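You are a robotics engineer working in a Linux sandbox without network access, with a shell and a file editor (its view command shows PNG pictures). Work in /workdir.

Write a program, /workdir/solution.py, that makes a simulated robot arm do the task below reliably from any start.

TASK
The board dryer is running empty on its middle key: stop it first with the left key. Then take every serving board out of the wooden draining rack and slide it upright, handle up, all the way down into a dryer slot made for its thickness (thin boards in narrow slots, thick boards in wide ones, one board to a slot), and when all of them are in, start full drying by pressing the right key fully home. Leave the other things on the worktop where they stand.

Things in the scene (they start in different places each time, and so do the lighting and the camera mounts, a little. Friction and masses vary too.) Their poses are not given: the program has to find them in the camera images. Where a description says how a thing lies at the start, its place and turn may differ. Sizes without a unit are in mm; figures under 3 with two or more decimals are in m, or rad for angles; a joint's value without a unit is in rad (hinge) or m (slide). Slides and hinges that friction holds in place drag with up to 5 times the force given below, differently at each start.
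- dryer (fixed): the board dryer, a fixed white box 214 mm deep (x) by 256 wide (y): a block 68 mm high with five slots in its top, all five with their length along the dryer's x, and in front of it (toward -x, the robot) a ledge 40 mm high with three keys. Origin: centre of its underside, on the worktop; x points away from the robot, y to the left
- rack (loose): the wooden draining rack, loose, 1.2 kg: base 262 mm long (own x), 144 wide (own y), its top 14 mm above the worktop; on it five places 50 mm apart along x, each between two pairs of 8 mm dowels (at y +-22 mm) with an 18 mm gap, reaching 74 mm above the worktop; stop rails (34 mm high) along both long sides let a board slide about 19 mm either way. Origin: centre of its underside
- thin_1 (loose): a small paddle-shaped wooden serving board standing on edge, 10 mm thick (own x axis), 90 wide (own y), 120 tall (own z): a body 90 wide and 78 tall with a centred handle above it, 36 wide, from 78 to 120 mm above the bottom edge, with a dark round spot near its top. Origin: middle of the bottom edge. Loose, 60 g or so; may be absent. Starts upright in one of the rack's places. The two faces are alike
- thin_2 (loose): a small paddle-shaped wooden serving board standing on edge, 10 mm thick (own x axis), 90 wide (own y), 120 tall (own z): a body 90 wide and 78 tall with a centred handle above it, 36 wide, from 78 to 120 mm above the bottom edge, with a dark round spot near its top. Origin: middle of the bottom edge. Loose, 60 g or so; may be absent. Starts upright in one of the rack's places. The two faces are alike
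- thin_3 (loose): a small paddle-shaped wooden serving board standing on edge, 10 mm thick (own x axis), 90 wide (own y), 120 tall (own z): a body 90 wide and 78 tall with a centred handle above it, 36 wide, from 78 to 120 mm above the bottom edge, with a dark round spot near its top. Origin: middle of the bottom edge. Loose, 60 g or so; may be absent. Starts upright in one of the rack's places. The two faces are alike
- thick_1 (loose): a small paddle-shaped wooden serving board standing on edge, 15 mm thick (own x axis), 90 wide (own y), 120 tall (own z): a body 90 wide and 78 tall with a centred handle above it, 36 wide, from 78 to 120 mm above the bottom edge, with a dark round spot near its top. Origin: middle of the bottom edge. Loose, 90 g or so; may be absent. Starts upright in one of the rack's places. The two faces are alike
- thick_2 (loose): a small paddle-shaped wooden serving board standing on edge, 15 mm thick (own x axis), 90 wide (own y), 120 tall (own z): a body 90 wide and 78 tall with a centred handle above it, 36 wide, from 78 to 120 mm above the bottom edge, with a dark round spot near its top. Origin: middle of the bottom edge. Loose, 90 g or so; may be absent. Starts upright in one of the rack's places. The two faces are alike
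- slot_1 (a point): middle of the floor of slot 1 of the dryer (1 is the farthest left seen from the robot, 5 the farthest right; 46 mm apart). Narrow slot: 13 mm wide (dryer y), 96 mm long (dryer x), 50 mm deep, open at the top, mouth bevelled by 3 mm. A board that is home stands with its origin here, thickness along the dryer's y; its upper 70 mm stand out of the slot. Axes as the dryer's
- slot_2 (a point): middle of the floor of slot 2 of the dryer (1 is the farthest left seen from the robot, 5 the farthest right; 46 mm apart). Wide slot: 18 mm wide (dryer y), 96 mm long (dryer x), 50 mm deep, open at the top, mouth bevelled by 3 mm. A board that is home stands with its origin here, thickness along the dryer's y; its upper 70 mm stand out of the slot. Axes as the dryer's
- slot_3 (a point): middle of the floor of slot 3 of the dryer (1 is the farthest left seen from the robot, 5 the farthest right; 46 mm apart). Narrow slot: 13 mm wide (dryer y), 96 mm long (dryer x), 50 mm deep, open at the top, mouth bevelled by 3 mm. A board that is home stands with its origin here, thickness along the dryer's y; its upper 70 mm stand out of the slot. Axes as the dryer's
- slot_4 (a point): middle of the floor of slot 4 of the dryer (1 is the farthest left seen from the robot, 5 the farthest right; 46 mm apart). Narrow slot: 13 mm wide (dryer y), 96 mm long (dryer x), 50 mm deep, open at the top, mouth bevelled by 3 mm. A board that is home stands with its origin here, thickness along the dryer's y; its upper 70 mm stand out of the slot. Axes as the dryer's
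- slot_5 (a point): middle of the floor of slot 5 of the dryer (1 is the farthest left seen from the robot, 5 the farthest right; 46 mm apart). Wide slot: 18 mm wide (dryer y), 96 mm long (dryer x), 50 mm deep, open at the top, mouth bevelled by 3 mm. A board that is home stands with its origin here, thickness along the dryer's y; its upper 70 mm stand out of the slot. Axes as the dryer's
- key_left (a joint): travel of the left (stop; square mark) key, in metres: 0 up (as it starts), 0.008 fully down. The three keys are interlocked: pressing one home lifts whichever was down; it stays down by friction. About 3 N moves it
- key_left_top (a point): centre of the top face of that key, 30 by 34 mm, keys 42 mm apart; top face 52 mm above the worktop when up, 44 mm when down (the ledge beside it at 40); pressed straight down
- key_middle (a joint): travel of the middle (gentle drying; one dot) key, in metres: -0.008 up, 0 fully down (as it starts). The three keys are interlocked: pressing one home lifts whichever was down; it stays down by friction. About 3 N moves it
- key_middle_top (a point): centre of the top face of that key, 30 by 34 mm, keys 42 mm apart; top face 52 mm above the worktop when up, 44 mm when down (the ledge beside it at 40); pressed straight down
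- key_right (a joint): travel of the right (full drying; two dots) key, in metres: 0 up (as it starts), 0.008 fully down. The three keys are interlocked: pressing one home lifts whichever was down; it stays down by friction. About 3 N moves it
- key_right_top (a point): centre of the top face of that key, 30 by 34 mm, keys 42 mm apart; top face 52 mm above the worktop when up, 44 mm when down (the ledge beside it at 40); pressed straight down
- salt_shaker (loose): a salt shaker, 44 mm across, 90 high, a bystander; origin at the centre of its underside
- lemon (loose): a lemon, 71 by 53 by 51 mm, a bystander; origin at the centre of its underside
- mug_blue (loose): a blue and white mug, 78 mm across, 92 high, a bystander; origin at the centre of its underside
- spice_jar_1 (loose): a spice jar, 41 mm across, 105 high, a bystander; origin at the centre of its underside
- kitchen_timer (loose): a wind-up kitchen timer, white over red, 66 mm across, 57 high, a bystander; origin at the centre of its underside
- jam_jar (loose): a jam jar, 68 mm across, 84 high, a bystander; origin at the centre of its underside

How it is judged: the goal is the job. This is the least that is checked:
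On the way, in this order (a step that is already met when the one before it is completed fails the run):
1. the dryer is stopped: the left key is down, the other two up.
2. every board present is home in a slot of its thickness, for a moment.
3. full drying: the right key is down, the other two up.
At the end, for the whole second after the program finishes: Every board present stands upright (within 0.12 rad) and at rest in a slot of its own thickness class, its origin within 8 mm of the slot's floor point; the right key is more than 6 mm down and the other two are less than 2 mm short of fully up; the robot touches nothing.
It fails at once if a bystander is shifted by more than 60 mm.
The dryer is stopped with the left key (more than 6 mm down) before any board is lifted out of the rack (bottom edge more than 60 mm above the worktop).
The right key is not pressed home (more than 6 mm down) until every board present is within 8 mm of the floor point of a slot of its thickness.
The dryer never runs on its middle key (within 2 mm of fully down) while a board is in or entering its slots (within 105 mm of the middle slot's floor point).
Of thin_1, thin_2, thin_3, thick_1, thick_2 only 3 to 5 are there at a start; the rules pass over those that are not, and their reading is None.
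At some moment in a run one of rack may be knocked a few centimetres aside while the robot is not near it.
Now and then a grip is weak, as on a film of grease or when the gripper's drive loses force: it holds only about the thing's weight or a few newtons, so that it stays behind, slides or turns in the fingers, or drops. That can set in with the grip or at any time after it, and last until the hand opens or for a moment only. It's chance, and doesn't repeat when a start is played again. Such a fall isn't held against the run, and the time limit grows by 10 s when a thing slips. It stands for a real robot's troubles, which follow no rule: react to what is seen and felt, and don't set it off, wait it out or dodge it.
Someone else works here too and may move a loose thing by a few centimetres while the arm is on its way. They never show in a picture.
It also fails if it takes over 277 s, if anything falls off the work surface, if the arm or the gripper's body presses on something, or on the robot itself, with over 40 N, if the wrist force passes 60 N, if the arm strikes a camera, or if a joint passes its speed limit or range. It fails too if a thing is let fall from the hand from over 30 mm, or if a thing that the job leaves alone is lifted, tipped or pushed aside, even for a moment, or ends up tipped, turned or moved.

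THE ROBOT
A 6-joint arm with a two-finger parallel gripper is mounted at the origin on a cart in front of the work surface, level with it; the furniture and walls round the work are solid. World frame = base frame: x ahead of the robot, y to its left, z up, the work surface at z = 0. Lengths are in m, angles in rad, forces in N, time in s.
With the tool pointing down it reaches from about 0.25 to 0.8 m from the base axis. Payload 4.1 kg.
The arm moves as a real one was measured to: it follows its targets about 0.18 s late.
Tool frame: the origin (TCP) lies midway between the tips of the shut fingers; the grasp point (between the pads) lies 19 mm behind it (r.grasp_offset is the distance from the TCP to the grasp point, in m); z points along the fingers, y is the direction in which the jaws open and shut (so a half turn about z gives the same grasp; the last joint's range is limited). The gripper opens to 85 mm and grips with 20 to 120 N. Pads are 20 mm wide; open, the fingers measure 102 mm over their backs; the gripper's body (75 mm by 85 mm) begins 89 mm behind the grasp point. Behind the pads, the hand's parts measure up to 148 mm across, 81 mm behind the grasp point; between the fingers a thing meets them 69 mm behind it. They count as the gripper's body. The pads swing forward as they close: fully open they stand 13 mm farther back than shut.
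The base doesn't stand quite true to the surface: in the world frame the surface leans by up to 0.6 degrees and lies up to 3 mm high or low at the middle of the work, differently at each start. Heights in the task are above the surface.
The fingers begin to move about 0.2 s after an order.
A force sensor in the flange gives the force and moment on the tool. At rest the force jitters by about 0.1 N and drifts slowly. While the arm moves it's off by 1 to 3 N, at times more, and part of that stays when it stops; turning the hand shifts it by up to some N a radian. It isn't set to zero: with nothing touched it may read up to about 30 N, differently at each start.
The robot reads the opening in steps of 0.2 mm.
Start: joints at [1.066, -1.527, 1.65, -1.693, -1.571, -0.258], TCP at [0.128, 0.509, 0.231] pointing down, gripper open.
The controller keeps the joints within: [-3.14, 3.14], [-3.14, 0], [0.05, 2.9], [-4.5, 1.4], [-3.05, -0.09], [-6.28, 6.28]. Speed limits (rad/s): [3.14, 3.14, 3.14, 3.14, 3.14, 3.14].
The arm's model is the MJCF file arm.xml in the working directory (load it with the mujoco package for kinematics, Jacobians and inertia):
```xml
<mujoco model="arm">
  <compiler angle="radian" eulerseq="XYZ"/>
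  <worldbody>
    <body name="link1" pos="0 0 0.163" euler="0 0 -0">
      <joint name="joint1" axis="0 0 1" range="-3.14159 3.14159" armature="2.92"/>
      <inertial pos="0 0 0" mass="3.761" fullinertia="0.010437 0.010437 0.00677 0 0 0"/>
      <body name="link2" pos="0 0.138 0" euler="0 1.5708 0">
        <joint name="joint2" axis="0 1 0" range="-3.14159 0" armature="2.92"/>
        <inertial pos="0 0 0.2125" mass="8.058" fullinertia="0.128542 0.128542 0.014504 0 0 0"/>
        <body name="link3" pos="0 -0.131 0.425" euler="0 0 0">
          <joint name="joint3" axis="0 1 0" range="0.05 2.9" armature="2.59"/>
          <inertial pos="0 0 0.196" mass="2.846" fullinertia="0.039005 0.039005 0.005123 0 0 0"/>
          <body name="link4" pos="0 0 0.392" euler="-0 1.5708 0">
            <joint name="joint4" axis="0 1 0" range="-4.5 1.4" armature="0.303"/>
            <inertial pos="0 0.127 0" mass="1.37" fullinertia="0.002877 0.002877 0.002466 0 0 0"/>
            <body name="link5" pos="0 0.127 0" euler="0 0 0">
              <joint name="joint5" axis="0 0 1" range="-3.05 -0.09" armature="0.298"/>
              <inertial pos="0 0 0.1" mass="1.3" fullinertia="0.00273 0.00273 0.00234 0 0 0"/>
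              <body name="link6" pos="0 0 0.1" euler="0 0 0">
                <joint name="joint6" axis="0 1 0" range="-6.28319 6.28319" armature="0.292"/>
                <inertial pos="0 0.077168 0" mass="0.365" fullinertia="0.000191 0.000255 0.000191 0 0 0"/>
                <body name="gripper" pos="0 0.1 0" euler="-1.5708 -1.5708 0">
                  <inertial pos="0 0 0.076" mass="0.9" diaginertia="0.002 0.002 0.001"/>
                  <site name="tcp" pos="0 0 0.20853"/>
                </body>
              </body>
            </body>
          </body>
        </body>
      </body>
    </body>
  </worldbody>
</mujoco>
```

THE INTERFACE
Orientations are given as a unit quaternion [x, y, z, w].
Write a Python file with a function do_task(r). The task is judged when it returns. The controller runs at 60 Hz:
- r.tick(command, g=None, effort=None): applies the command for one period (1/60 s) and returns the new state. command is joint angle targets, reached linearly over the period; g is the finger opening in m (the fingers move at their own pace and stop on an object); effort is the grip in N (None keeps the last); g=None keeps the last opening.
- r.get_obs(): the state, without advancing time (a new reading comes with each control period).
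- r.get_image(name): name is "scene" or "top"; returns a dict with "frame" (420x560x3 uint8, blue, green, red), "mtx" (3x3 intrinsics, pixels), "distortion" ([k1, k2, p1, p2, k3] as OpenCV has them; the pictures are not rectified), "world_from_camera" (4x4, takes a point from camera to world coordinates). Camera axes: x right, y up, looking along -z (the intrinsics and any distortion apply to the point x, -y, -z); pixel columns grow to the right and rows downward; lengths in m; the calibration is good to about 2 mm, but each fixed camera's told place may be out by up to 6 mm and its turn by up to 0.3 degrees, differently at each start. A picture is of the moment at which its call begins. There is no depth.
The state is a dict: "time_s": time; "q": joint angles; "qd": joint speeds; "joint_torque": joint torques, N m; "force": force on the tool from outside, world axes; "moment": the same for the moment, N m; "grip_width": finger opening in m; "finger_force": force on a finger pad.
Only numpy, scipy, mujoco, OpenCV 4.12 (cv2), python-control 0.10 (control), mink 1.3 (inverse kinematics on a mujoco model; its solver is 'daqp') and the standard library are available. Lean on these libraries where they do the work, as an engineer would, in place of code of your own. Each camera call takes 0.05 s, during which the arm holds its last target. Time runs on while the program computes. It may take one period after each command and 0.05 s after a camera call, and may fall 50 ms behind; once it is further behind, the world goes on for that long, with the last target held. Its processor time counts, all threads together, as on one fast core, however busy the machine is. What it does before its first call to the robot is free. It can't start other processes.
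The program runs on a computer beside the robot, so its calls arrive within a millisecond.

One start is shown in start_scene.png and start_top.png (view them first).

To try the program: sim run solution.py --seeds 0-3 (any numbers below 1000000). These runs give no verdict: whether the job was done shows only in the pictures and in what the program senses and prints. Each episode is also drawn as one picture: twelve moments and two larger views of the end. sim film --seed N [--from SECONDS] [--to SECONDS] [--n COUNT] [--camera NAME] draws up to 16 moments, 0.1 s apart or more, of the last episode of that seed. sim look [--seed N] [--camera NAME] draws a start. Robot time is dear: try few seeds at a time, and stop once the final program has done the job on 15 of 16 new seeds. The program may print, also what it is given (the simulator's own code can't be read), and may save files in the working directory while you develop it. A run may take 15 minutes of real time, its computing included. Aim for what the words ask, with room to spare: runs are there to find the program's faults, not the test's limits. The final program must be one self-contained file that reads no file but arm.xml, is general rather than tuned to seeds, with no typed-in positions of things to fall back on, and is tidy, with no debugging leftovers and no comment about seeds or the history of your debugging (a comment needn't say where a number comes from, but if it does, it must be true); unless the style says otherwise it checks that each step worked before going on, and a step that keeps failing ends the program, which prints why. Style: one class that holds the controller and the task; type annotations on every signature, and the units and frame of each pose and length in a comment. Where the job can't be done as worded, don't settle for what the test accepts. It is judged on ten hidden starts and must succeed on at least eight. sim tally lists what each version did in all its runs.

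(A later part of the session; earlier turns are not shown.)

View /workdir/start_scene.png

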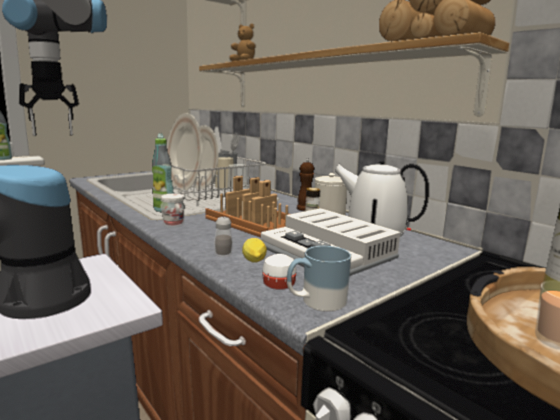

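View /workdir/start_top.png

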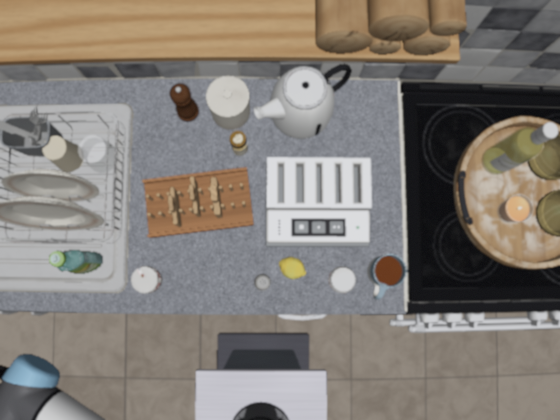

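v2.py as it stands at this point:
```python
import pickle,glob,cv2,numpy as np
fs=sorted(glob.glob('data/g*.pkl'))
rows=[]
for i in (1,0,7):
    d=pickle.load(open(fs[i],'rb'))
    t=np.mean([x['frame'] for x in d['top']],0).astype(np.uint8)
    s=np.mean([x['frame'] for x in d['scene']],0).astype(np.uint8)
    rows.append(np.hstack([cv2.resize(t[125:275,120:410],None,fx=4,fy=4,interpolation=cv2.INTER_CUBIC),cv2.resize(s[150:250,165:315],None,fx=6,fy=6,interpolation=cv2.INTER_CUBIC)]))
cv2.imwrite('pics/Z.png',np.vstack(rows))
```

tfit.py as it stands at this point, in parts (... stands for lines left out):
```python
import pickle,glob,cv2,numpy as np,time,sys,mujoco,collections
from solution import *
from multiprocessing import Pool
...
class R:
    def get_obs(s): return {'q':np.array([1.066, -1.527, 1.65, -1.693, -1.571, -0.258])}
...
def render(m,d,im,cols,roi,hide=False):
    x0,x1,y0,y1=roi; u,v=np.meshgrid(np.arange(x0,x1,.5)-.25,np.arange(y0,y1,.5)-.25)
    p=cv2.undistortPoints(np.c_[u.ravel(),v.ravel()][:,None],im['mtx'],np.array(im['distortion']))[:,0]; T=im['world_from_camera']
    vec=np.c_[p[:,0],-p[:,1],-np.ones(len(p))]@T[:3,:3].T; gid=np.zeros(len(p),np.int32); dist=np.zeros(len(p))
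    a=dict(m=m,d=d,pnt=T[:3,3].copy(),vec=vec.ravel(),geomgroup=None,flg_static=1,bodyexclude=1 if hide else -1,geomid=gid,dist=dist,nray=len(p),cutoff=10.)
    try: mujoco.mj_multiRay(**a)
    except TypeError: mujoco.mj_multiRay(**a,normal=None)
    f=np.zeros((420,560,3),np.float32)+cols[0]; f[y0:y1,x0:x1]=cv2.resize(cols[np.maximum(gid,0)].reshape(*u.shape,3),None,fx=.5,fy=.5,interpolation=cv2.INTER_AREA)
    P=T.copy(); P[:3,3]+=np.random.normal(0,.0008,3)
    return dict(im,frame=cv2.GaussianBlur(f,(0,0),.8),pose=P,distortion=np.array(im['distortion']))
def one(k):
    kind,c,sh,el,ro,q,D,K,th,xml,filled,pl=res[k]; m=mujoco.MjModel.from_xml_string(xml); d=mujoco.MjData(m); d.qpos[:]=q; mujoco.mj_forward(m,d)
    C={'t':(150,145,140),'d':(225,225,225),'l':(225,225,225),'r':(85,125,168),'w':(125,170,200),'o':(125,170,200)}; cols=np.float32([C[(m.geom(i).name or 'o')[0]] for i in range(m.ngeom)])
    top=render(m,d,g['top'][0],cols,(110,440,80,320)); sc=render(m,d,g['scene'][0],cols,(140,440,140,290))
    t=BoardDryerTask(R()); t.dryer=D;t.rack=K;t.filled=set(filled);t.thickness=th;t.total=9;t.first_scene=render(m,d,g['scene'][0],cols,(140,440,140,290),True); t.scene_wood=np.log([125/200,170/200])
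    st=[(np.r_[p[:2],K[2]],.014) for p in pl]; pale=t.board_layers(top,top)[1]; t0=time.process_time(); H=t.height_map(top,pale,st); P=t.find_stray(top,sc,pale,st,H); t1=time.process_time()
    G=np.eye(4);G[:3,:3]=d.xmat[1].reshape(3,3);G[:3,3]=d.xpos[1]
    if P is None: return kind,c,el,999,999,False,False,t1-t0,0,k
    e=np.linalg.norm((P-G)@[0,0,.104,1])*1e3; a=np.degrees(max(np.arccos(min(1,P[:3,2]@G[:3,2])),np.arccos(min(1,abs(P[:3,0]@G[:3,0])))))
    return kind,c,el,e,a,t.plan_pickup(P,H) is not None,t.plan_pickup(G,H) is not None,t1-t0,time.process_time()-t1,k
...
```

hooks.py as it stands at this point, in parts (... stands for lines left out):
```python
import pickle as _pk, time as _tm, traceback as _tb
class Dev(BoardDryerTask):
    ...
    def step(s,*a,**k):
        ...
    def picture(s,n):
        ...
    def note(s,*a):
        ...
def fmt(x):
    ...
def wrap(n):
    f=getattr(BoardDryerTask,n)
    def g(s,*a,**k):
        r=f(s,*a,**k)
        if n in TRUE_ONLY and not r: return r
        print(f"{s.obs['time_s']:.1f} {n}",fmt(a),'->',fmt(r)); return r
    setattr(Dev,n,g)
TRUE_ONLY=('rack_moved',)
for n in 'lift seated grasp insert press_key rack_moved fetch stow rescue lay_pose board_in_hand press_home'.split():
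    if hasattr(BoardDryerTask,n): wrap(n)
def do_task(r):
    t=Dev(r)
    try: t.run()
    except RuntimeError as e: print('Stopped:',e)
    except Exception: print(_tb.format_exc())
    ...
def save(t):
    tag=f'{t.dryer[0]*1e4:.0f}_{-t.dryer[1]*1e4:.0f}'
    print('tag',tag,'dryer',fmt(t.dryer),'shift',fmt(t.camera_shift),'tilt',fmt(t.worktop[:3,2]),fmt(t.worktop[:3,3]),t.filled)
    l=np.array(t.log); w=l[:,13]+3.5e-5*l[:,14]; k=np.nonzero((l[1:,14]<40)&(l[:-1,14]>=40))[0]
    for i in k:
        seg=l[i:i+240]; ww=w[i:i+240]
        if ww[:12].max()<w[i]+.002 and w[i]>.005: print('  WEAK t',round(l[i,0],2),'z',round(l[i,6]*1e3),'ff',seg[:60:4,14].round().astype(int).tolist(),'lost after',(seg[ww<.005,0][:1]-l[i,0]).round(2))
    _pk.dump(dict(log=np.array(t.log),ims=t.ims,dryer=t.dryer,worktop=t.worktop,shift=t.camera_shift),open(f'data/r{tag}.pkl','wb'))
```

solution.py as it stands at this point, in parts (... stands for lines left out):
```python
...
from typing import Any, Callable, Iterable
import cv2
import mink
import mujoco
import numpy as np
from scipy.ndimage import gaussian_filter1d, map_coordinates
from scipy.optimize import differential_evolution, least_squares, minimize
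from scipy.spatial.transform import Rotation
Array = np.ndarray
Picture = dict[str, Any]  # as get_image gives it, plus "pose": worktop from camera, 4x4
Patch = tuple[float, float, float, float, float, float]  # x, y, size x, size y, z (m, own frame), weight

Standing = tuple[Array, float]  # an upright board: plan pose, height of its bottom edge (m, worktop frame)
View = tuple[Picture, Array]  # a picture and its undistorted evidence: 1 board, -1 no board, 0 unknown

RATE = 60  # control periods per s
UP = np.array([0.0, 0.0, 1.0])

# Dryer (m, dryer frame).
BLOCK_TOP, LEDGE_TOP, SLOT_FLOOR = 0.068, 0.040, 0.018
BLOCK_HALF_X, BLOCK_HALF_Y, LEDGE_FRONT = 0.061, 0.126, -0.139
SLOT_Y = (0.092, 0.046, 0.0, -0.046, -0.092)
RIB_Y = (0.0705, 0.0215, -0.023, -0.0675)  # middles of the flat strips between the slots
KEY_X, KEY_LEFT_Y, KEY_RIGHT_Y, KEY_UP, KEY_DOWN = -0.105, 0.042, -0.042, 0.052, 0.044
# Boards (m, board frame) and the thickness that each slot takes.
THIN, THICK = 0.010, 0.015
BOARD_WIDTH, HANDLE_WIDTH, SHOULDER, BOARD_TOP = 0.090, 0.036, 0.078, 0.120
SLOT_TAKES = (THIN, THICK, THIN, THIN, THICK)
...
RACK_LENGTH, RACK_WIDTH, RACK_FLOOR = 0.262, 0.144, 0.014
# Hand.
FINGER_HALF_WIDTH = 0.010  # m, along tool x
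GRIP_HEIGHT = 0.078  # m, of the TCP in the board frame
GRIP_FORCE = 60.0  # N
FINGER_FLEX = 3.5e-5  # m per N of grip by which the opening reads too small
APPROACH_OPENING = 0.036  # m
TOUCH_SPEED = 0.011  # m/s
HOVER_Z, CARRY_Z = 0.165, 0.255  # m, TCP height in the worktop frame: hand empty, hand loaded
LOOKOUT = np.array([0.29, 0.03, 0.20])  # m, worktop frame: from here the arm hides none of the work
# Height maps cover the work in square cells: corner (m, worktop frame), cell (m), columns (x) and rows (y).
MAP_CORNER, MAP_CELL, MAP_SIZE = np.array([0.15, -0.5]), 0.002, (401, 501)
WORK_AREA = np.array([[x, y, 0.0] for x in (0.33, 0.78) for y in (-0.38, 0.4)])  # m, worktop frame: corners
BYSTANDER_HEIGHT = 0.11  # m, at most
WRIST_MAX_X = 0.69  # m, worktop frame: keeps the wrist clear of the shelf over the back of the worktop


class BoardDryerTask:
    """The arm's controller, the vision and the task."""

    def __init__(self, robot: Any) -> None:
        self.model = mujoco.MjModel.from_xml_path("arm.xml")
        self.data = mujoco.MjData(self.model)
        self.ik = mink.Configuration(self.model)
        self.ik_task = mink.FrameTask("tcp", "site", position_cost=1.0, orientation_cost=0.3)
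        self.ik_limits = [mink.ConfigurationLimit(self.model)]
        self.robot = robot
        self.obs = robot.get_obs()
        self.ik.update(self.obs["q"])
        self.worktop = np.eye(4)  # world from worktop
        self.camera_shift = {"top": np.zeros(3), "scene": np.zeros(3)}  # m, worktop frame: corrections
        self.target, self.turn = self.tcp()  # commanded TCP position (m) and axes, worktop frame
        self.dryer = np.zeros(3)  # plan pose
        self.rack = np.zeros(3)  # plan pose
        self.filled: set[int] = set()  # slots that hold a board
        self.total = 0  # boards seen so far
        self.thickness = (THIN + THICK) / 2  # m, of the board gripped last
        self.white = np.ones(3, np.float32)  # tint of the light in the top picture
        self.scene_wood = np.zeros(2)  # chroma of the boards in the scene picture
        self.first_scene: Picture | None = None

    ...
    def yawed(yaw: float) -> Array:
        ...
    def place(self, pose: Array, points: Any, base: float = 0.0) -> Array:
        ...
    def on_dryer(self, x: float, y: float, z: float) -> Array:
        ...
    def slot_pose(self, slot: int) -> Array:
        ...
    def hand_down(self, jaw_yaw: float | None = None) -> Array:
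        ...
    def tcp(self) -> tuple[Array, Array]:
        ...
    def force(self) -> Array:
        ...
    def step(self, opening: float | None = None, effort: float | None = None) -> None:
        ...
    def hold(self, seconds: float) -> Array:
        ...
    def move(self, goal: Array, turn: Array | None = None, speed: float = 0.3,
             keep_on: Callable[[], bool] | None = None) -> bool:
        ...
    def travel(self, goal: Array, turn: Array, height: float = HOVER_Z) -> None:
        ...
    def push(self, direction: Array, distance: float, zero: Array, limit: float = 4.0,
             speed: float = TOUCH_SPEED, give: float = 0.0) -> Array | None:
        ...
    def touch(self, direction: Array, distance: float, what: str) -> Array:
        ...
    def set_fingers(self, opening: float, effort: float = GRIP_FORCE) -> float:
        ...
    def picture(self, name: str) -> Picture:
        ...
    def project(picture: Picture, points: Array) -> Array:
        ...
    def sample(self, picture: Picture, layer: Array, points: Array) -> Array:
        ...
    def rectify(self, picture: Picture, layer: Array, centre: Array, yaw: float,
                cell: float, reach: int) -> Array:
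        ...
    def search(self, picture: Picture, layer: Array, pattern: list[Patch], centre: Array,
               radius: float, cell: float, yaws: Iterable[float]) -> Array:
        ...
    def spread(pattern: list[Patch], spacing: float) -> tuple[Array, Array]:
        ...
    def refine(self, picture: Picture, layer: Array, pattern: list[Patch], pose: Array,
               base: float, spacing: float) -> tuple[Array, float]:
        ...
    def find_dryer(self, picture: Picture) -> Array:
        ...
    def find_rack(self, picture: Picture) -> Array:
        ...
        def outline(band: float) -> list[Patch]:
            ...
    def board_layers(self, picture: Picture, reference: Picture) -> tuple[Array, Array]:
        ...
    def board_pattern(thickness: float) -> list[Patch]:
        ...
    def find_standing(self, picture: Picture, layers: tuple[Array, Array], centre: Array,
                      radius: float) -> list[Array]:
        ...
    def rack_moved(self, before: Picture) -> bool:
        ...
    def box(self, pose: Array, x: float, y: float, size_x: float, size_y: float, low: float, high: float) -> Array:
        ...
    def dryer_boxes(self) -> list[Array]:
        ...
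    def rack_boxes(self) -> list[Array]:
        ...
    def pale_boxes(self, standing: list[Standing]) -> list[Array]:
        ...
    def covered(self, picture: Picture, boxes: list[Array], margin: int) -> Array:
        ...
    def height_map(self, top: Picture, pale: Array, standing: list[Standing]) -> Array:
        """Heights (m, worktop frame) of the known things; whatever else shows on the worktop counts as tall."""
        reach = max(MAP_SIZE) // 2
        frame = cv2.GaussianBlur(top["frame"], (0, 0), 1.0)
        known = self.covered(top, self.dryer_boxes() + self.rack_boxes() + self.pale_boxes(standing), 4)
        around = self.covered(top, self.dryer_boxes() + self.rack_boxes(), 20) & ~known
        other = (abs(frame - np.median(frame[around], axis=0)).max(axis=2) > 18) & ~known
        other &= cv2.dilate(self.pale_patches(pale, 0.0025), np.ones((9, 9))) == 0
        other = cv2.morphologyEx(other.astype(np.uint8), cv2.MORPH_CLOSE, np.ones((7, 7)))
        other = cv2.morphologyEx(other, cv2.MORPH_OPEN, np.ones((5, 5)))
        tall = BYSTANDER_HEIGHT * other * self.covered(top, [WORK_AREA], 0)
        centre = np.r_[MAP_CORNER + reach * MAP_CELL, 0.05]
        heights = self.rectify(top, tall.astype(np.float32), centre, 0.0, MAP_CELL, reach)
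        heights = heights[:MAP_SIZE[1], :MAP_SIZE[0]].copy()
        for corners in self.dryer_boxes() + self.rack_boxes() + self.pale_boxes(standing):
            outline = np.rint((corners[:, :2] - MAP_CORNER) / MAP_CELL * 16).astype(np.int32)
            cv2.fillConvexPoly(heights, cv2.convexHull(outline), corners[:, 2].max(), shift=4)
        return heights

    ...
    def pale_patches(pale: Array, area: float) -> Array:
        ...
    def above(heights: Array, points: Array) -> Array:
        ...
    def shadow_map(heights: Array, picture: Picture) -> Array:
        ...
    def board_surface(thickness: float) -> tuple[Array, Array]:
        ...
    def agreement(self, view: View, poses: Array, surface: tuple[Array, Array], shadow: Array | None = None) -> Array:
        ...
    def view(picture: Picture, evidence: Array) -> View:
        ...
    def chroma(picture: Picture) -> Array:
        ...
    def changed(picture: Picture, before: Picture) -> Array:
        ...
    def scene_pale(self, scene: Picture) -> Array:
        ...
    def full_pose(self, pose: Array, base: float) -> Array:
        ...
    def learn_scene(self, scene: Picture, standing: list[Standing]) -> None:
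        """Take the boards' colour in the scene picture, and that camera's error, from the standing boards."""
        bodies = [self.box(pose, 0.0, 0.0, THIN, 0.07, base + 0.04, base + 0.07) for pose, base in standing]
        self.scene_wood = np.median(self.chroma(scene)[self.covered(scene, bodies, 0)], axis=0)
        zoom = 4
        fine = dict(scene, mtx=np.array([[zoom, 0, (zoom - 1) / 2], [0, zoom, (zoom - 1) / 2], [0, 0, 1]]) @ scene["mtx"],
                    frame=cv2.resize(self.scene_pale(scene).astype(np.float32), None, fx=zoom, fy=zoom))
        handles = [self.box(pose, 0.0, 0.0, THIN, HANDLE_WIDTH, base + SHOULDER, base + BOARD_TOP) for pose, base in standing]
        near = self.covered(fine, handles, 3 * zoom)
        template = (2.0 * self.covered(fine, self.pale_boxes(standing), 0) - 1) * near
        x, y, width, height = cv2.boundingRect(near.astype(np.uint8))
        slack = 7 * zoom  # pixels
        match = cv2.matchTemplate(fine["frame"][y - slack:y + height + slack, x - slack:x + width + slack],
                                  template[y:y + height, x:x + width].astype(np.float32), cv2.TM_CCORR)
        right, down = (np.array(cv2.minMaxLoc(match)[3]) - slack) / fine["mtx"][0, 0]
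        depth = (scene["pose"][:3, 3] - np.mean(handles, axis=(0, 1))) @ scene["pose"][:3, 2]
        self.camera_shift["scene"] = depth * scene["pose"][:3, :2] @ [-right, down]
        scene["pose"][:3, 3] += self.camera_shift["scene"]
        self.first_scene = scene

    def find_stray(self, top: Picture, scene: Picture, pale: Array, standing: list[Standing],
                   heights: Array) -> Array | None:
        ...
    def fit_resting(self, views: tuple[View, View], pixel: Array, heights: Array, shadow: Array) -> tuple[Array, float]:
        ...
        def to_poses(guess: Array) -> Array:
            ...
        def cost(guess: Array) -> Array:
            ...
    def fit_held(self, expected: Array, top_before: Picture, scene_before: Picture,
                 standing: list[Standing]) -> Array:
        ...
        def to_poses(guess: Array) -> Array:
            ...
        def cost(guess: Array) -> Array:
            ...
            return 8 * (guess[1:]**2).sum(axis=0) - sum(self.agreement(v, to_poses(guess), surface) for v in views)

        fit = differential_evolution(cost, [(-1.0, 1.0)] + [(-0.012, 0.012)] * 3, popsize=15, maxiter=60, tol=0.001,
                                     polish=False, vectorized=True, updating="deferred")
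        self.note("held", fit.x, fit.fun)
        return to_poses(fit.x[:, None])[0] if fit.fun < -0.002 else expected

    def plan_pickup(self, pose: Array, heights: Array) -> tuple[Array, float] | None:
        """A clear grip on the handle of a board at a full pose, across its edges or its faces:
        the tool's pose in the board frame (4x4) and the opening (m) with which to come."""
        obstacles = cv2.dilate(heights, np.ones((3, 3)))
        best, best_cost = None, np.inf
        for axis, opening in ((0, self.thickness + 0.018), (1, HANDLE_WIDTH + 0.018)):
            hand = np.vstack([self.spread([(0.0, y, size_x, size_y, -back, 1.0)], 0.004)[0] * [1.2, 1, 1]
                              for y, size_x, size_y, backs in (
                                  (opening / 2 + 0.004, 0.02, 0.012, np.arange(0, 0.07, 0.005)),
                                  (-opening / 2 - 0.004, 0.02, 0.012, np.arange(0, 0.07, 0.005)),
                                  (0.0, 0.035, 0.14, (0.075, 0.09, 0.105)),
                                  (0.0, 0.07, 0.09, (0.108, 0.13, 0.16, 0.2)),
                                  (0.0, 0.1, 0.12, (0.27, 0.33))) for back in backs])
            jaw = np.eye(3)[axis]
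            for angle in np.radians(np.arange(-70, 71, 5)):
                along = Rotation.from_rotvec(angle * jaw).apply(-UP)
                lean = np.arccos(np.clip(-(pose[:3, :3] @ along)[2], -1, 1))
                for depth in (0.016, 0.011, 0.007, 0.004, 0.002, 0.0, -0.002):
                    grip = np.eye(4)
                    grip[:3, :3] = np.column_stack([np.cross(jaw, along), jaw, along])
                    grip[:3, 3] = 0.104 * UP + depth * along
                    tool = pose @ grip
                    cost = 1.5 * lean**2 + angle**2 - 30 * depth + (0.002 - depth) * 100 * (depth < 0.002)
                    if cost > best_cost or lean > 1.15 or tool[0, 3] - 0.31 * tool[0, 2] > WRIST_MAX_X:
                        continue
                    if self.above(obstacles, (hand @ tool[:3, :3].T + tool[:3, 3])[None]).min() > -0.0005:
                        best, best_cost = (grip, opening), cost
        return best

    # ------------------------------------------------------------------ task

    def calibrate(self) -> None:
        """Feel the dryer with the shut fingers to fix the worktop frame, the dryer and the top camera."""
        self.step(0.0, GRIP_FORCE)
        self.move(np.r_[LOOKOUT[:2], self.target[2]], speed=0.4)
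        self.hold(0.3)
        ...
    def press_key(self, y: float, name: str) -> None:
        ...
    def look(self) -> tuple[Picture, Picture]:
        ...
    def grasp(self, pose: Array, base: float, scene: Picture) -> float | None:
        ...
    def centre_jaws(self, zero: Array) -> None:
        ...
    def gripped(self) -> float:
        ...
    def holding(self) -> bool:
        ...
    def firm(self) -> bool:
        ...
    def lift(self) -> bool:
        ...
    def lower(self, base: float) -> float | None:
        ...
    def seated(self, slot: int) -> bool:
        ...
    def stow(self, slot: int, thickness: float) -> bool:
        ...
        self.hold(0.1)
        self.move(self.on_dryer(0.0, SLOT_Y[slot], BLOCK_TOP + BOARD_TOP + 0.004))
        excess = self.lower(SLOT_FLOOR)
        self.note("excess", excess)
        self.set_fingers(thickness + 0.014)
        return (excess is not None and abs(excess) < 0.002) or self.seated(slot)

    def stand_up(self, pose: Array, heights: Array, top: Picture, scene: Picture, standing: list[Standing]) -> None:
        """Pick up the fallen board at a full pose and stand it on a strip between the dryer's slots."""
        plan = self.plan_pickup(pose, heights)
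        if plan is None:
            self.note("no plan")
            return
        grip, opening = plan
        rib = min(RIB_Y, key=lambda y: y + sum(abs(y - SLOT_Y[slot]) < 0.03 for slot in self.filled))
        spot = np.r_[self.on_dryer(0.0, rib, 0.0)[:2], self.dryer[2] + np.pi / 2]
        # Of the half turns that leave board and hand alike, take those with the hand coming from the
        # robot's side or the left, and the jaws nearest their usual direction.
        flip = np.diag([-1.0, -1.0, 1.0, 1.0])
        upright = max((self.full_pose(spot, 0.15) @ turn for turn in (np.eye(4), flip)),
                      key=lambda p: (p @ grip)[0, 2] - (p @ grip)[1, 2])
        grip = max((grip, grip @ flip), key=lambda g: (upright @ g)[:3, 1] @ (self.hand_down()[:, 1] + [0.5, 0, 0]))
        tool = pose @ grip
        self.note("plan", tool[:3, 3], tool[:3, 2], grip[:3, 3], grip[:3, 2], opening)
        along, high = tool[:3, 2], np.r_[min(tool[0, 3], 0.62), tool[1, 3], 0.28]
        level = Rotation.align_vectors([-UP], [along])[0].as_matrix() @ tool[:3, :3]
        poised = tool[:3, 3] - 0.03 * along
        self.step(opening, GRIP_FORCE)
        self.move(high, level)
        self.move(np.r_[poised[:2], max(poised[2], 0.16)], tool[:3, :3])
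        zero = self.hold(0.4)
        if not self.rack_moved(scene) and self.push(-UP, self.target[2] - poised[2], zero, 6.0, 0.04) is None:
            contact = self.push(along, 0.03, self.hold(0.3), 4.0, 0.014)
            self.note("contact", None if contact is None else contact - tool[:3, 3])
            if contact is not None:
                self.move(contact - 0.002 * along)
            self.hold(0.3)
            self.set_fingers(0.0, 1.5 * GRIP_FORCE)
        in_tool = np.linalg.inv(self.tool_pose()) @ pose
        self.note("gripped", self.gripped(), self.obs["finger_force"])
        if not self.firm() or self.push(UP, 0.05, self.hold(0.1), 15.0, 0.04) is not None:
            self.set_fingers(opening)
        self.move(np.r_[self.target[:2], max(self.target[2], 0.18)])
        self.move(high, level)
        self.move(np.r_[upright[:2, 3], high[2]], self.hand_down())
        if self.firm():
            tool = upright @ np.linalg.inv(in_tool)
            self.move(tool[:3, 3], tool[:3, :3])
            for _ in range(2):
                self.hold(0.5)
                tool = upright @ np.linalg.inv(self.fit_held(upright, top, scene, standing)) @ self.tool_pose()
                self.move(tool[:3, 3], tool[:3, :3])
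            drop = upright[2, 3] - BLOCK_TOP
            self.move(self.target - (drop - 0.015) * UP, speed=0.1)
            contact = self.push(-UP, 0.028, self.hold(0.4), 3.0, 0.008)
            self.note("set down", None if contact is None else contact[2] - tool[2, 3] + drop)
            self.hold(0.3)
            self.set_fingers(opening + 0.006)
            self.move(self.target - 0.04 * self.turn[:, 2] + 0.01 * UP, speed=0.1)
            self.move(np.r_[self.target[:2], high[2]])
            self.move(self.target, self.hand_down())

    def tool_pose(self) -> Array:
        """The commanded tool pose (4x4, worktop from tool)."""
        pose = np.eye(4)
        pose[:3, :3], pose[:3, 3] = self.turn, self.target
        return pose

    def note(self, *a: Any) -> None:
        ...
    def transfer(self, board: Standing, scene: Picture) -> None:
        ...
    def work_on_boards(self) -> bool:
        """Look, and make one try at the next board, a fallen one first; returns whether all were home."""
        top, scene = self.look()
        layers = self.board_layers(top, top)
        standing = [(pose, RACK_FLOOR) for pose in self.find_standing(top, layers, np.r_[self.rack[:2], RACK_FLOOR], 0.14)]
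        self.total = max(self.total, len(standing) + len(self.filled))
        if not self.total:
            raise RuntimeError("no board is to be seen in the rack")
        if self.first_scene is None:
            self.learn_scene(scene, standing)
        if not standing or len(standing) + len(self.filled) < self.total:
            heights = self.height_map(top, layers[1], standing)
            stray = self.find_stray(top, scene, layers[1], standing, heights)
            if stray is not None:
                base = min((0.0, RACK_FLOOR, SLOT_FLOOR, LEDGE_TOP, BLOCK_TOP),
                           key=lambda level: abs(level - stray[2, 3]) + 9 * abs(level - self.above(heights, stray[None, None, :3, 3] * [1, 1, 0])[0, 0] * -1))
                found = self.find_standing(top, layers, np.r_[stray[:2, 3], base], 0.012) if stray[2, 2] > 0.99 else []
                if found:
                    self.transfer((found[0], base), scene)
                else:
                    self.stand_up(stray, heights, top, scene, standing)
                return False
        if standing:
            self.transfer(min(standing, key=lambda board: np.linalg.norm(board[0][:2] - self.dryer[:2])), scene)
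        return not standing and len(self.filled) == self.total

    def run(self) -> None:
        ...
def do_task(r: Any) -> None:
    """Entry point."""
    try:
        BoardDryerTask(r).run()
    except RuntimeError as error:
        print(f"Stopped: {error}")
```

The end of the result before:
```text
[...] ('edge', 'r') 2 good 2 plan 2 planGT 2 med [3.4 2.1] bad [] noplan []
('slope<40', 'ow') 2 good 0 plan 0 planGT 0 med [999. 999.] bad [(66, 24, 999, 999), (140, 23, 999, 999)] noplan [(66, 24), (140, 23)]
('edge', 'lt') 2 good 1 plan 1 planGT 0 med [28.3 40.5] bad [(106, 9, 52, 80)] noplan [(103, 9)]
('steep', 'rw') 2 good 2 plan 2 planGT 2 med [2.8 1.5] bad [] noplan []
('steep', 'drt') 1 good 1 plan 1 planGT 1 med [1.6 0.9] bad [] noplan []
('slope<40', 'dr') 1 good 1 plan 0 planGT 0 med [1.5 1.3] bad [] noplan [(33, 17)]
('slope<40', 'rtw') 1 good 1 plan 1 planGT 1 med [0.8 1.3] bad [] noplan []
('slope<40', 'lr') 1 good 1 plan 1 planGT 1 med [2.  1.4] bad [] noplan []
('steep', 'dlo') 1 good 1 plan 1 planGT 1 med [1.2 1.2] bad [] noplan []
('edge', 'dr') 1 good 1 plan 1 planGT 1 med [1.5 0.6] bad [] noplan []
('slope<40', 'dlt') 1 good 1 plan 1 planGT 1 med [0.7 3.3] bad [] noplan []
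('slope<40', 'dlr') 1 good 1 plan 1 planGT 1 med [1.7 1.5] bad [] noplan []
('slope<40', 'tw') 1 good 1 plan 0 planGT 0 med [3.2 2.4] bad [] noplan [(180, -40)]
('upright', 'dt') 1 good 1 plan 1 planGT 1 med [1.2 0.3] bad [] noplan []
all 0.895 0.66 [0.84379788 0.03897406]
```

```bash
cd /workdir; cat > tplan.py <<'E'
from tfit import *
import solution,re
T=[]
src=open('solution.py').read()
def variant(*pairs):
    s=src
    for a,b in pairs: assert a in s,a; s=s.replace(a,b)
    ns={}; exec(s,ns); return ns['BoardDryerTask'](R())
V={'base':variant(),'80':variant(('-70, 71','-80, 81')),'90':variant(('-70, 71','-90, 91')),'120':variant(('-70, 71','-130, 131')),'nowrist':variant(('> WRIST_MAX_X','> 9'))}
cnt=collections.Counter()
for k,(kind,c,sh,el,ro,q,D,K,th,xml,filled,pl) in enumerate(res):
    t=V['base']; G=np.eye(4); G[:3,:3]=Rotation.from_quat(q[3:7],scalar_first=True).as_matrix();G[:3,3]=q[:3]
    for t in V.values(): t.dryer=D;t.rack=K;t.filled=set(filled);t.thickness=th
    st=[(np.r_[p[:2],K[2]],.014) for p in pl]; H=np.zeros(MAP_SIZE[::-1],np.float32)
    for corners in t.dryer_boxes() + t.rack_boxes() + t.pale_boxes(st): cv2.fillConvexPoly(H, cv2.convexHull(np.rint((corners[:, :2] - MAP_CORNER) / MAP_CELL * 16).astype(np.int32)), corners[:, 2].max(), shift=4)
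    ok={n:v.plan_pickup(G,H) is not None for n,v in V.items()}; cnt.update([n for n in ok if ok[n]])
    if not ok['base']:
        im=np.dstack([H*1500]*3).clip(0,255).astype(np.uint8); P=np.array([[0,y,z,1] for y,z in((-.045,0),(.045,0),(.045,.078),(.018,.078),(.018,.12),(-.018,.12),(-.018,.078),(-.045,.078))])@G.T
        cv2.polylines(im,[((P[:,:2]-MAP_CORNER)/MAP_CELL).astype(np.int32)],True,(0,255,255)); im=np.ascontiguousarray(im.transpose(1,0,2)[::-1,::-1][110:310,110:400]); cv2.putText(im,f'{k} {c} e{el} '+' '.join(n for n in ok if ok[n]),(2,14),0,.45,(0,255,0)); T.append(im)
print(cnt,len(T)); T=(T+[T[0]*0]*42)[:42]; cv2.imwrite('pics/Z.png',np.vstack([np.hstack(T[i:i+7]) for i in range(0,42,7)]))
E
python tplan.py
```

View /workdir/pics/Z.png

```text
Counter({'120': 279, '90': 263, 'nowrist': 252, '80': 243, 'base': 224}) 76
```

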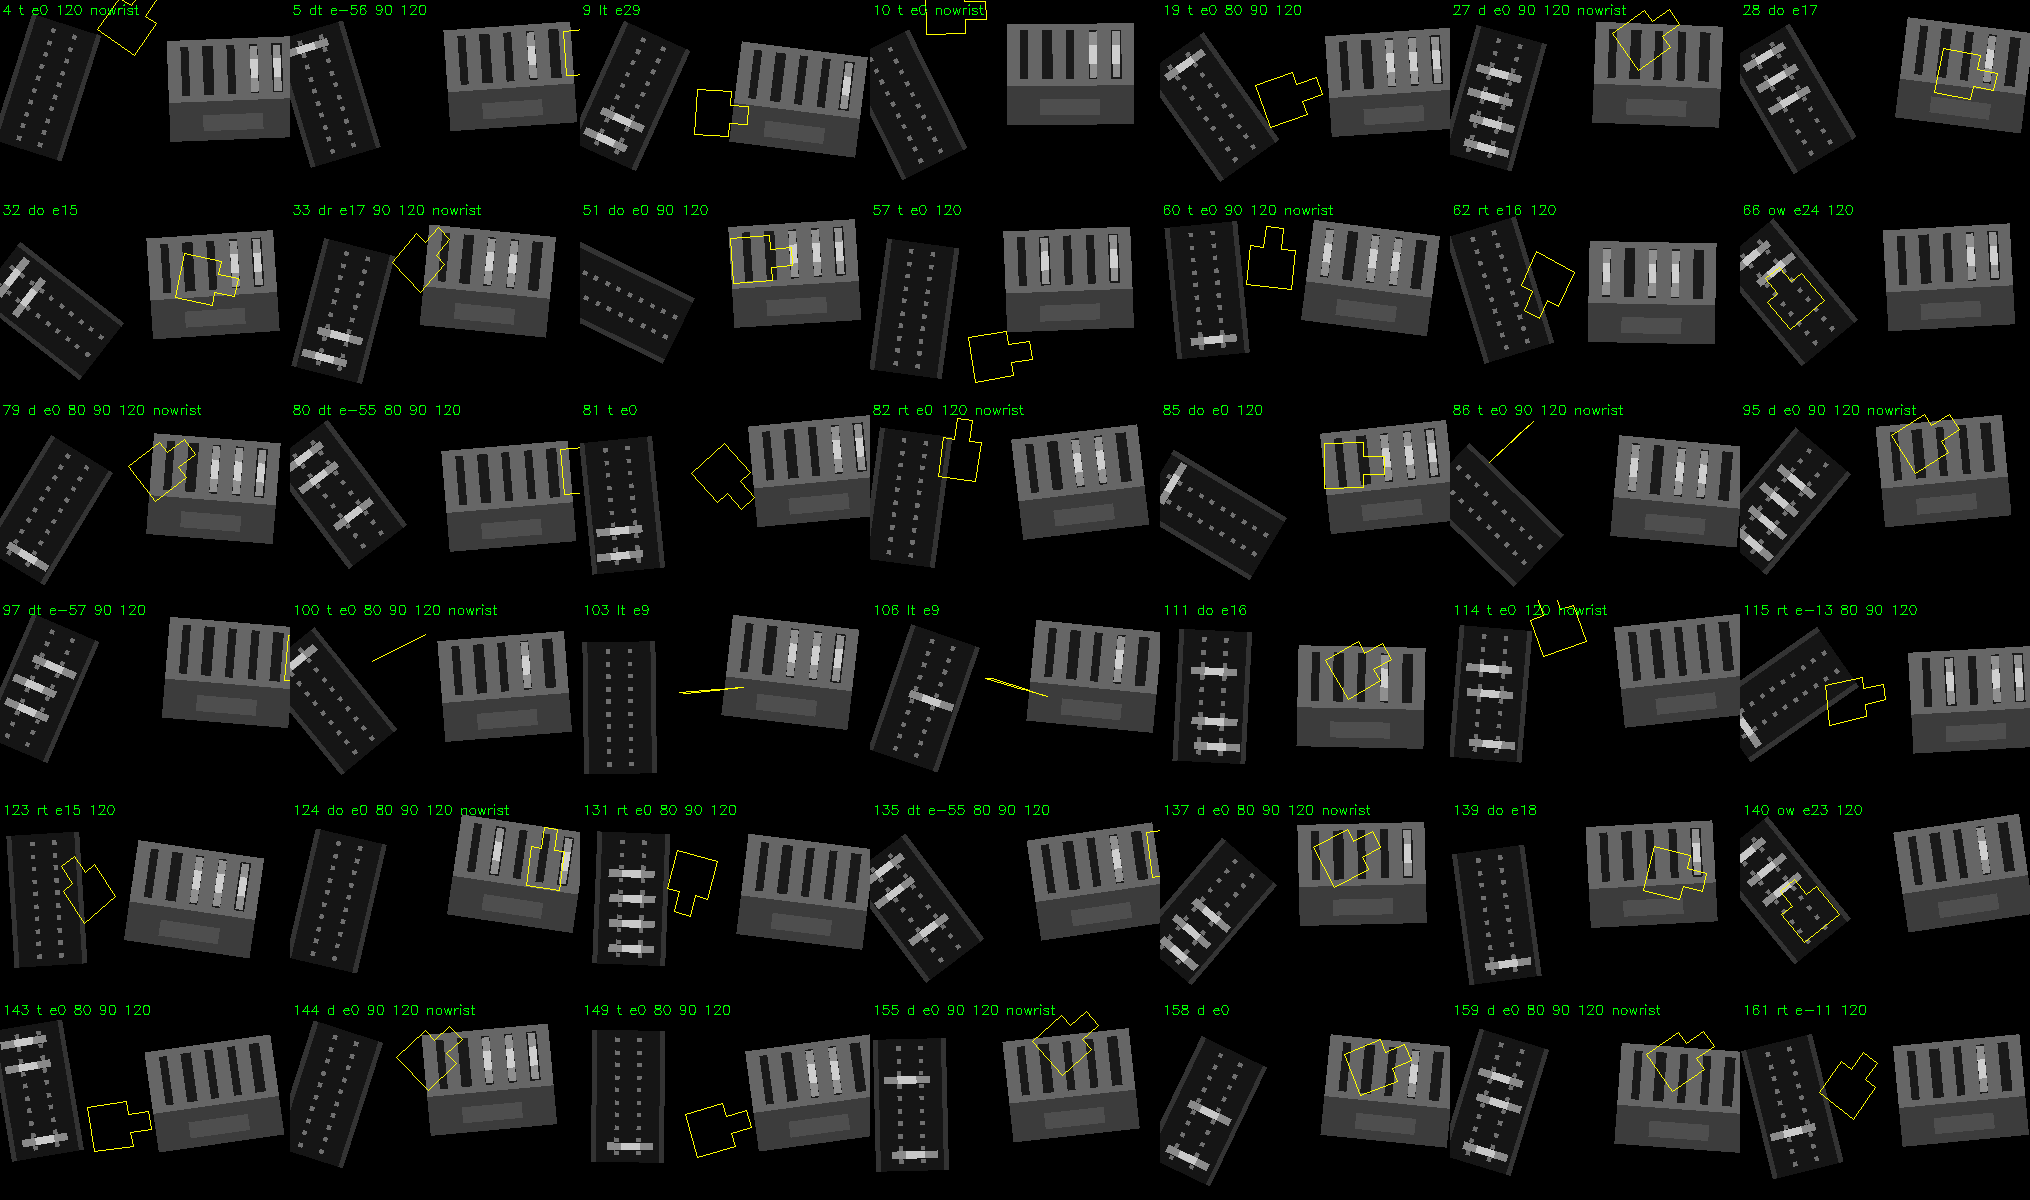

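```bash
cd /workdir; python - <<'E'
s=open('solution.py').read()
def rep(a,b):
    global s
    assert s.count(a)==1,a
    s=s.replace(a,b)
rep('''        other &= cv2.dilate(self.pale_patches(pale, 0.0025), np.ones((9, 9))) == 0
''','''        fallen = self.pale_patches(pale * self.changed(top, self.first_top), 0.0003)
        other &= cv2.dilate(fallen, np.ones((11, 11))) == 0
''')
rep('''        self.first_scene: Picture | None = None
''','''        self.first_top: Picture = {}  # the pictures taken before any board was touched
        self.first_scene: Picture = {}
''')
rep('''        self.first_scene = scene
''','')
rep('''        if self.first_scene is None:
            self.learn_scene(scene, standing)
''','''        if not self.first_top:
            self.learn_scene(scene, standing)
            self.first_top, self.first_scene = top, scene
''')
i=s.index("    def plan_pickup("); j=s.index("    # ------------------------------------------------------------------ task")
s=s[:i]+'''    def hand_points(self, opening: float) -> Array:
        """Points (m, tool frame) that fill the fingers at an opening (m), the linkage, the body and the wrist."""
        sections = [(side * (opening / 2 + 0.004), 0.022, 0.012, np.arange(0, 0.07, 0.005)) for side in (1, -1)]
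        sections += [(0.0, 0.035, 0.148, (0.085, 0.1)), (0.0, 0.075, 0.085, (0.108, 0.13, 0.16, 0.2)),
                     (0.0, 0.11, 0.11, (0.27, 0.33))]
        return self.spread([(0.0, y, size_x, size_y, -back, 1.0)
                            for y, size_x, size_y, backs in sections for back in backs], 0.004)[0]

    def hand_fits(self, tool: Array, hand: Array, obstacles: Array) -> bool:
        """Whether the hand's points at a tool pose (4x4, worktop frame) clear a height map and the shelf."""
        return bool(tool[2, 2] < -0.4 and tool[0, 3] - 0.31 * tool[0, 2] < WRIST_MAX_X
                    and self.above(obstacles, (hand @ tool[:3, :3].T + tool[:3, 3])[None]).min() > -0.0005)

    def plan_pickup(self, pose: Array, obstacles: Array, slant: float) -> tuple[Array, float] | None:
        """A clear grip across the faces or the edges of the handle of a board at a full pose, the fingers
        within slant (rad) of the handle's line: the tool's pose in the board frame (4x4) and the opening (m)."""
        options = []
        for jaw, opening, most in (([1, 0, 0], self.thickness + 0.018, min(slant, 1.6)),
                                   ([0, 1, 0], HANDLE_WIDTH + 0.016, slant)):
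            for angle in np.linspace(-most, most, 41):
                along = Rotation.from_rotvec(angle * np.array(jaw)).apply(-UP)
                lean = np.arccos(np.clip(-pose[2, :3] @ along, -1, 1))
                for depth in (0.016, 0.011, 0.007, 0.004, 0.002, 0.0, -0.002):
                    grip = np.eye(4)
                    grip[:3, :3] = np.column_stack([np.cross(jaw, along), jaw, along])
                    grip[:3, 3] = 0.104 * UP + depth * along
                    options.append((1.5 * lean**2 + angle**2 - 30 * depth + 100 * max(0.002 - depth, 0), grip, opening))
        hands = {opening: self.hand_points(opening) for opening in {option[2] for option in options}}
        for _, grip, opening in sorted(options, key=lambda option: option[0]):
            if self.hand_fits(pose @ grip, hands[opening], obstacles):
                return grip, opening
        return None

    def upright_rest(self, grip: Array) -> Array:
        """Full pose on a strip between free slots at which to stand a board held by grip (4x4, board frame)."""
        rib = min(RIB_Y, key=lambda y: y + sum(abs(y - SLOT_Y[slot]) < 0.03 for slot in self.filled))
        pose = self.full_pose(np.r_[self.on_dryer(0.0, rib, 0.0)[:2], self.dryer[2] + np.pi / 2], BLOCK_TOP)
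        return max((pose, pose @ HALF_TURN), key=lambda p: (p @ grip)[0, 2] - (p @ grip)[1, 2])  # wrist near or left

    def flat_rest(self, grip: Array, opening: float, obstacles: Array) -> Array | None:
        """Full pose at which to lay a board held by grip (4x4, board frame) so that it can then be stood up."""
        face = -np.sign(grip[0, 2]) * UP
        outline = self.spread([(0.0, 0.0, 0.13, 0.1, 0.0, 1.0)], 0.004)[0]
        spots = np.stack(np.meshgrid(np.arange(0.44, 0.7, 0.01), np.arange(-0.3, 0.3, 0.01), 0.0), -1).reshape(-1, 3)
        spots = spots[np.argsort(np.linalg.norm(spots[:, :2] - self.dryer[:2], axis=1))]
        hand = self.hand_points(opening)
        for heading in np.radians([180, 135, 225, 90, 270]):
            axes = self.yawed(heading)
            under = -self.above(obstacles, spots[:, None] + outline @ axes.T)
            level = under.max(axis=1)
            flat = ((under > level[:, None] - 0.001).mean(axis=1) > 0.55) & ((level == 0) | (abs(level - BLOCK_TOP) < 1e-4))
            for spot, height in list(zip(spots[flat], level[flat]))[:60:3]:
                pose = np.eye(4)
                pose[:3, :3] = np.column_stack([face, np.cross(axes[:, 0], face), axes[:, 0]])
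                pose[:3, 3] = spot + (height + self.thickness / 2) * UP - BOARD_TOP / 2 * axes[:, 0]
                tool = pose @ grip
                tool[2, 3] += 0.015
                if self.hand_fits(tool, hand, obstacles) and self.plan_pickup(pose, obstacles, MAX_SLANT):
                    return pose
        return None

'''+s[j:]
rep('''

# Dryer (m''','''
HALF_TURN = np.diag([-1.0, -1.0, 1.0, 1.0])  # about z: leaves a board, or the hand, as it was

# Dryer (m''')
rep('''TOUCH_SPEED =''','''MAX_SLANT = 1.2  # rad, of the fingers from the vertical when they stand a board on the dryer
TOUCH_SPEED =''')
i=s.index("    def stand_up("); j=s.index("    def tool_pose(")
s=s[:i]+'''    def pick_up(self, tool: Array, opening: float, scene: Picture) -> Array | None:
        """Grip a fallen board at a tool pose (4x4, worktop frame), coming with an opening (m), and raise it.

        Returns the tool pose at which the fingers shut, or None if they hold nothing.
        """
        along, high = tool[:3, 2], np.r_[min(tool[0, 3], 0.62), tool[1, 3], TURNING_Z]
        level = Rotation.align_vectors([-UP], [along])[0].as_matrix() @ tool[:3, :3]
        poised = tool[:3, 3] - 0.025 * along
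        self.step(opening, GRIP_FORCE)
        self.move(high, level)
        self.move(np.r_[poised[:2], max(poised[2], 0.16)], tool[:3, :3])
        zero = self.hold(0.4)
        if not self.rack_moved(scene) and self.push(-UP, self.target[2] - poised[2], zero, 6.0, 0.035) is None:
            contact = self.push(along, 0.025, self.hold(0.3), 4.0, 0.014)
            self.note("contact", None if contact is None else contact - tool[:3, 3])
            if contact is not None:
                self.move(contact - 0.003 * along)
            self.hold(0.3)
            self.set_fingers(0.0, 1.5 * GRIP_FORCE)
        gripped_at = self.tool_pose()
        self.note("gripped", self.gripped(), self.obs["finger_force"])
        if not self.firm() or self.push(UP, 0.04, self.hold(0.1), 15.0, 0.04) is not None:
            self.set_fingers(opening)
        self.move(np.r_[self.target[:2], max(self.target[2], 0.18)])
        self.move(high, level)
        self.move(np.r_[0.58, self.dryer[1], TURNING_Z], self.hand_down())
        return gripped_at if self.holding() and self.gripped() < opening - 0.004 else None

    def set_down(self, height: float, opening: float) -> None:
        """Lower the held board, about height (m) above its rest, until it touches; open (m) and withdraw."""
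        self.move(self.target - (height - 0.02) * UP, speed=0.1)
        start = self.target
        contact = self.push(-UP, 0.035, self.hold(0.4), 3.0)
        self.note("set down", None if contact is None else contact[2] - start[2] + 0.02)
        self.hold(0.3)
        self.set_fingers(opening + 0.006)
        self.move(self.target - 0.04 * self.turn[:, 2] + 0.01 * UP, speed=0.1)
        self.move(np.r_[self.target[:2], TURNING_Z])
        self.move(self.target, self.hand_down())

    def rescue(self, pose: Array, heights: Array, top: Picture, scene: Picture, standing: list[Standing]) -> None:
        """Stand the fallen board at a full pose on the dryer, or first lay it where that can be done."""
        obstacles = cv2.dilate(heights, np.ones((3, 3)))
        direct = self.plan_pickup(pose, obstacles, MAX_SLANT)
        plan = direct or self.plan_pickup(pose, obstacles, 2.3)
        if plan is None:
            self.note("no plan")
            return
        grip, opening = plan
        stand = direct is not None or opening < HANDLE_WIDTH
        rest = self.upright_rest(grip) if stand else self.flat_rest(grip, opening, obstacles)
        if rest is None:
            self.note("no rest")
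            return
        usual = self.hand_down()[:, 1] + [0.5, 0.0, 0.0]
        grip = max((grip, grip @ HALF_TURN), key=lambda g: (rest @ g)[:3, 1] @ usual)
        self.note("plan", stand, (pose @ grip)[:3, 3], (pose @ grip)[:3, 2], grip[:3, 3], grip[:3, 2], opening, rest[:3, 3])
        gripped_at = self.pick_up(pose @ grip, opening, scene)
        if gripped_at is None:
            return
        hover = rest.copy()
        hover[2, 3] = 0.15 if stand else 0.2
        tool = hover @ np.linalg.inv(pose) @ gripped_at
        self.move(np.r_[tool[:2, 3], TURNING_Z], tool[:3, :3])
        self.move(tool[:3, 3])
        for _ in range(2 if stand else 0):
            self.hold(0.5)
            tool = hover @ np.linalg.inv(self.fit_held(hover, top, scene, standing)) @ self.tool_pose()
            self.move(tool[:3, 3], tool[:3, :3])
        if self.holding():
            self.set_down(hover[2, 3] - rest[2, 3], opening)

'''+s[j:]
rep('''HOVER_Z, CARRY_Z = 0.165, 0.255  # m, TCP height in the worktop frame: hand empty, hand loaded''','''# TCP heights (m, worktop frame): hand empty, carrying a board, turning a board over.
HOVER_Z, CARRY_Z, TURNING_Z = 0.165, 0.255, 0.28''')
i=s.index("                base = min((0.0, RACK_FLOOR"); j=s.index("                found = self.find_standing(top, layers, np.r_[stray")
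s=s[:i]+'''                footing = stray[:3, 3] + np.outer(np.linspace(-0.03, 0.03, 13), stray[:3, 1])
                base = float(np.median(footing[:, 2] - self.above(heights, footing[None])))
'''+s[j:]
rep("self.stand_up(stray","self.rescue(stray")
open('solution.py','w').write(s)
s=open('tfit.py').read()
s=s.replace("t.scene_wood=","t.first_top=render(m,d,g['top'][0],cols,(110,440,80,320),True); t.scene_wood=")
s=s.replace("t.plan_pickup(P,H) is not None,t.plan_pickup(G,H) is not None","plan(t,P,H),plan(t,G,H)")
s=s.replace("def one(k):","""def plan(t,P,H):
    H=cv2.dilate(H,np.ones((3,3)))
    if t.plan_pickup(P,H,MAX_SLANT): return True
    p=t.plan_pickup(P,H,2.3)
    return bool(p) and (p[1]<.036 or t.flat_rest(*p,H) is not None)
def one(k):""")
open('tfit.py','w').write(s)
s=open('hooks.py').read()
s=s.replace("stow rescue lay_pose","stow lay_pose").replace("fmt(t.camera_shift)","fmt(list(t.camera_shift.values()))").replace("shift=t.camera_shift","shift=t.camera_shift,white=t.white")
open('hooks.py','w').write(s)
E
OMP_NUM_THREADS=1 OPENBLAS_NUM_THREADS=1 python tfit.py 200 | cut -c1-220 | (head -14; tail -1)
cat > stage.py <<'E'
_stow=Dev.stow; _rng=np.random.default_rng()
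def stow(s,slot,t):
    s.nd=getattr(s,'nd',0)
    if s.nd<NDROP and len(s.filled)>=s.nd+FIRST and s.obs['time_s']<165:
        s.nd+=1; a=s.target.copy(); b=s.on_dryer(0,SLOT_Y[slot],CARRY_Z); u=_rng.uniform(*SHARE); print('STAGED DROP at',round(u,2))
        def k():
            if np.linalg.norm(s.target-a)>u*np.linalg.norm(b-a) and not k.d: k.d=True; s.robot.tick(s.ik.q,.03)
            return not k.d
        k.d=False
        s.move(b-.03*UP,s.hand_down(),speed=.15,keep_on=k); s.hold(.8); return False
    return _stow(s,slot,t)
Dev.stow=stow
E
(cat solution.py hooks.py; echo "NDROP=3;FIRST=0;SHARE=(.3,.85)"; cat stage.py) > dev.py; sim run dev.py --seeds 11 | grep -v 'press_key\|lift () -> True'
```

```text
('flat', 'd') 32 good 32 plan 31 planGT 31 med [0.9 0.3] bad [] noplan [(158, 0)]
('upright', 'd') 31 good 31 plan 31 planGT 31 med [1.1 1.3] bad [] noplan []
('steep', 'do') 20 good 18 plan 20 planGT 20 med [1.9 1.4] bad [(26, 61, 6, 4), (145, 62, 7, 1)] noplan []
('upright', 'r') 19 good 19 plan 19 planGT 19 med [1.9 1.3] bad [] noplan []
('steep', 'dt') 14 good 14 plan 14 planGT 14 med [1.6 0.6] bad [] noplan []
('flat', 't') 14 good 14 plan 11 planGT 11 med [0.7 0.4] bad [] noplan [(10, 0), (81, 0), (173, 0)]
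('slope<40', 'rt') 11 good 11 plan 10 planGT 11 med [1.8 1.8] bad [] noplan [(123, 15)]
('upright', 't') 9 good 9 plan 9 planGT 9 med [1.1 0.7] bad [] noplan []
('slope<40', 'do') 7 good 6 plan 3 planGT 3 med [2.1 0.7] bad [(176, 38, 5, 4)] noplan [(28, 17), (32, 15), (111, 16), (192, 14)]
('edge', 't') 5 good 5 plan 5 planGT 5 med [1.6 0.7] bad [] noplan []
('slope<40', 'dl') 4 good 4 plan 4 planGT 4 med [0.7 0.7] bad [] noplan []
('slope<40', 'lt') 4 good 4 plan 3 planGT 3 med [1.  0.7] bad [] noplan [(9, 29)]
('slope<40', 'dt') 4 good 4 plan 4 planGT 4 med [1.  0.5] bad [] noplan []
('flat', 'do') 3 good 3 plan 2 planGT 2 med [2.2 0.5] bad [] noplan [(177, 0)]
seed 11: ran (155.94 s, 6.91 s of it while the program computed)
  peaks (forces smoothed over 0.04 s; joint_speed as a share of its limit): {'wrist_N': 22.18, 'joint_speed': 0.69}; upsets: ['rack knocked at 29.8 s']
  printed:
    37.6 grasp ([460.7, 128.6, 643.1] 0.0140 D) -> 0.0100
    STAGED DROP at 0.37
    41.8 fit 0.0060 [508.4, 7.2, 0.3] [-14.2, -12.5, 999.8]
    47.6 grasp ([507.7, 5.6, 1015.5] 0.0000 D) -> 0.0100
    55.1 excess 0.0000
    55.6 stow (3 0.0100) -> True
    62.9 grasp ([539.7, 189.7, 634.5] 0.0140 D) -> 0.0100
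    STAGED DROP at 0.43
    67.3 fit 0.0068 [568.2, 39.7, 0.4] [-19.0, -14.8, 999.7]
    73.2 grasp ([567.5, 38.8, 1059.8] 0.0000 D) -> 0.0100
    74.9 lift () -> False
    76.9 fit 0.0068 [568.0, 41.7, 0.7] [-34.3, -23.3, 999.1]
    82.7 grasp ([566.1, 40.0, 1054.4] 0.0000 D) -> 0.0100
    90.1 excess 0.0000
    90.6 stow (2 0.0100) -> True
    98.1 grasp ([621.3, 245.8, 626.6] 0.0140 D) -> 0.0150
    STAGED DROP at 0.79
    103.8 fit 0.0046 [605.2, -131.0, 70.7] [26.5, -235.3, 971.5]
    103.8 plan True [607.2, -153.6, 155.9] [-43.6, 118.4, -992.0] [1.9, 0.0, 88.1] [119.7, 0.0, -992.8] 0.0520 [600.2, -90.6, 68.0]
    109.4 contact None
    110.2 gripped 0.0335 89.8217
    116.0 held [142.4, 2.3, -2.1, -1.1] -0.0061
    116.7 held [53.3, 0.4, -3.0, 0.1] -0.0071
    119.8 set down 0.0027
    124.6 fit 0.0069 [598.9, -98.2, 68.8] [-15.6, 22.8, 999.6]
    130.1 grasp ([598.3, -95.4, 1481.0] 0.0680 D) -> 0.0150
    131.1 lift () -> False
    133.0 fit 0.0070 [597.6, -99.3, 68.7] [-2.2, 70.9, 997.5]
    138.7 grasp ([598.4, -94.2, 1486.9] 0.0680 D) -> 0.0150
    145.4 excess 0.0002
    145.9 stow (4 0.0150) -> True
    tag 5903_1604 dryer [590.3, -160.4, -141.1] shift ([6.0, 0.8, 0.0] [1.5, 0.8, 5.5]) tilt [-6.1, 4.0, 1000.0] [0.3, -0.2, -6.0] {2, 3, 4}
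      WEAK t 73.55 z 86 ff [51, 6, 4, 3, 3, 3, 4, 4, 4, 4, 4, 4, 5, 5, 4] lost after []
      WEAK t 130.22 z 146 ff [61, 8, 8, 7, 7, 7, 7, 7, 7, 0, 0, 0, 0, 0, 0] lost after []
seed 11 drawn, picture: /workdir/pics/film_27_11.png
1 run
```

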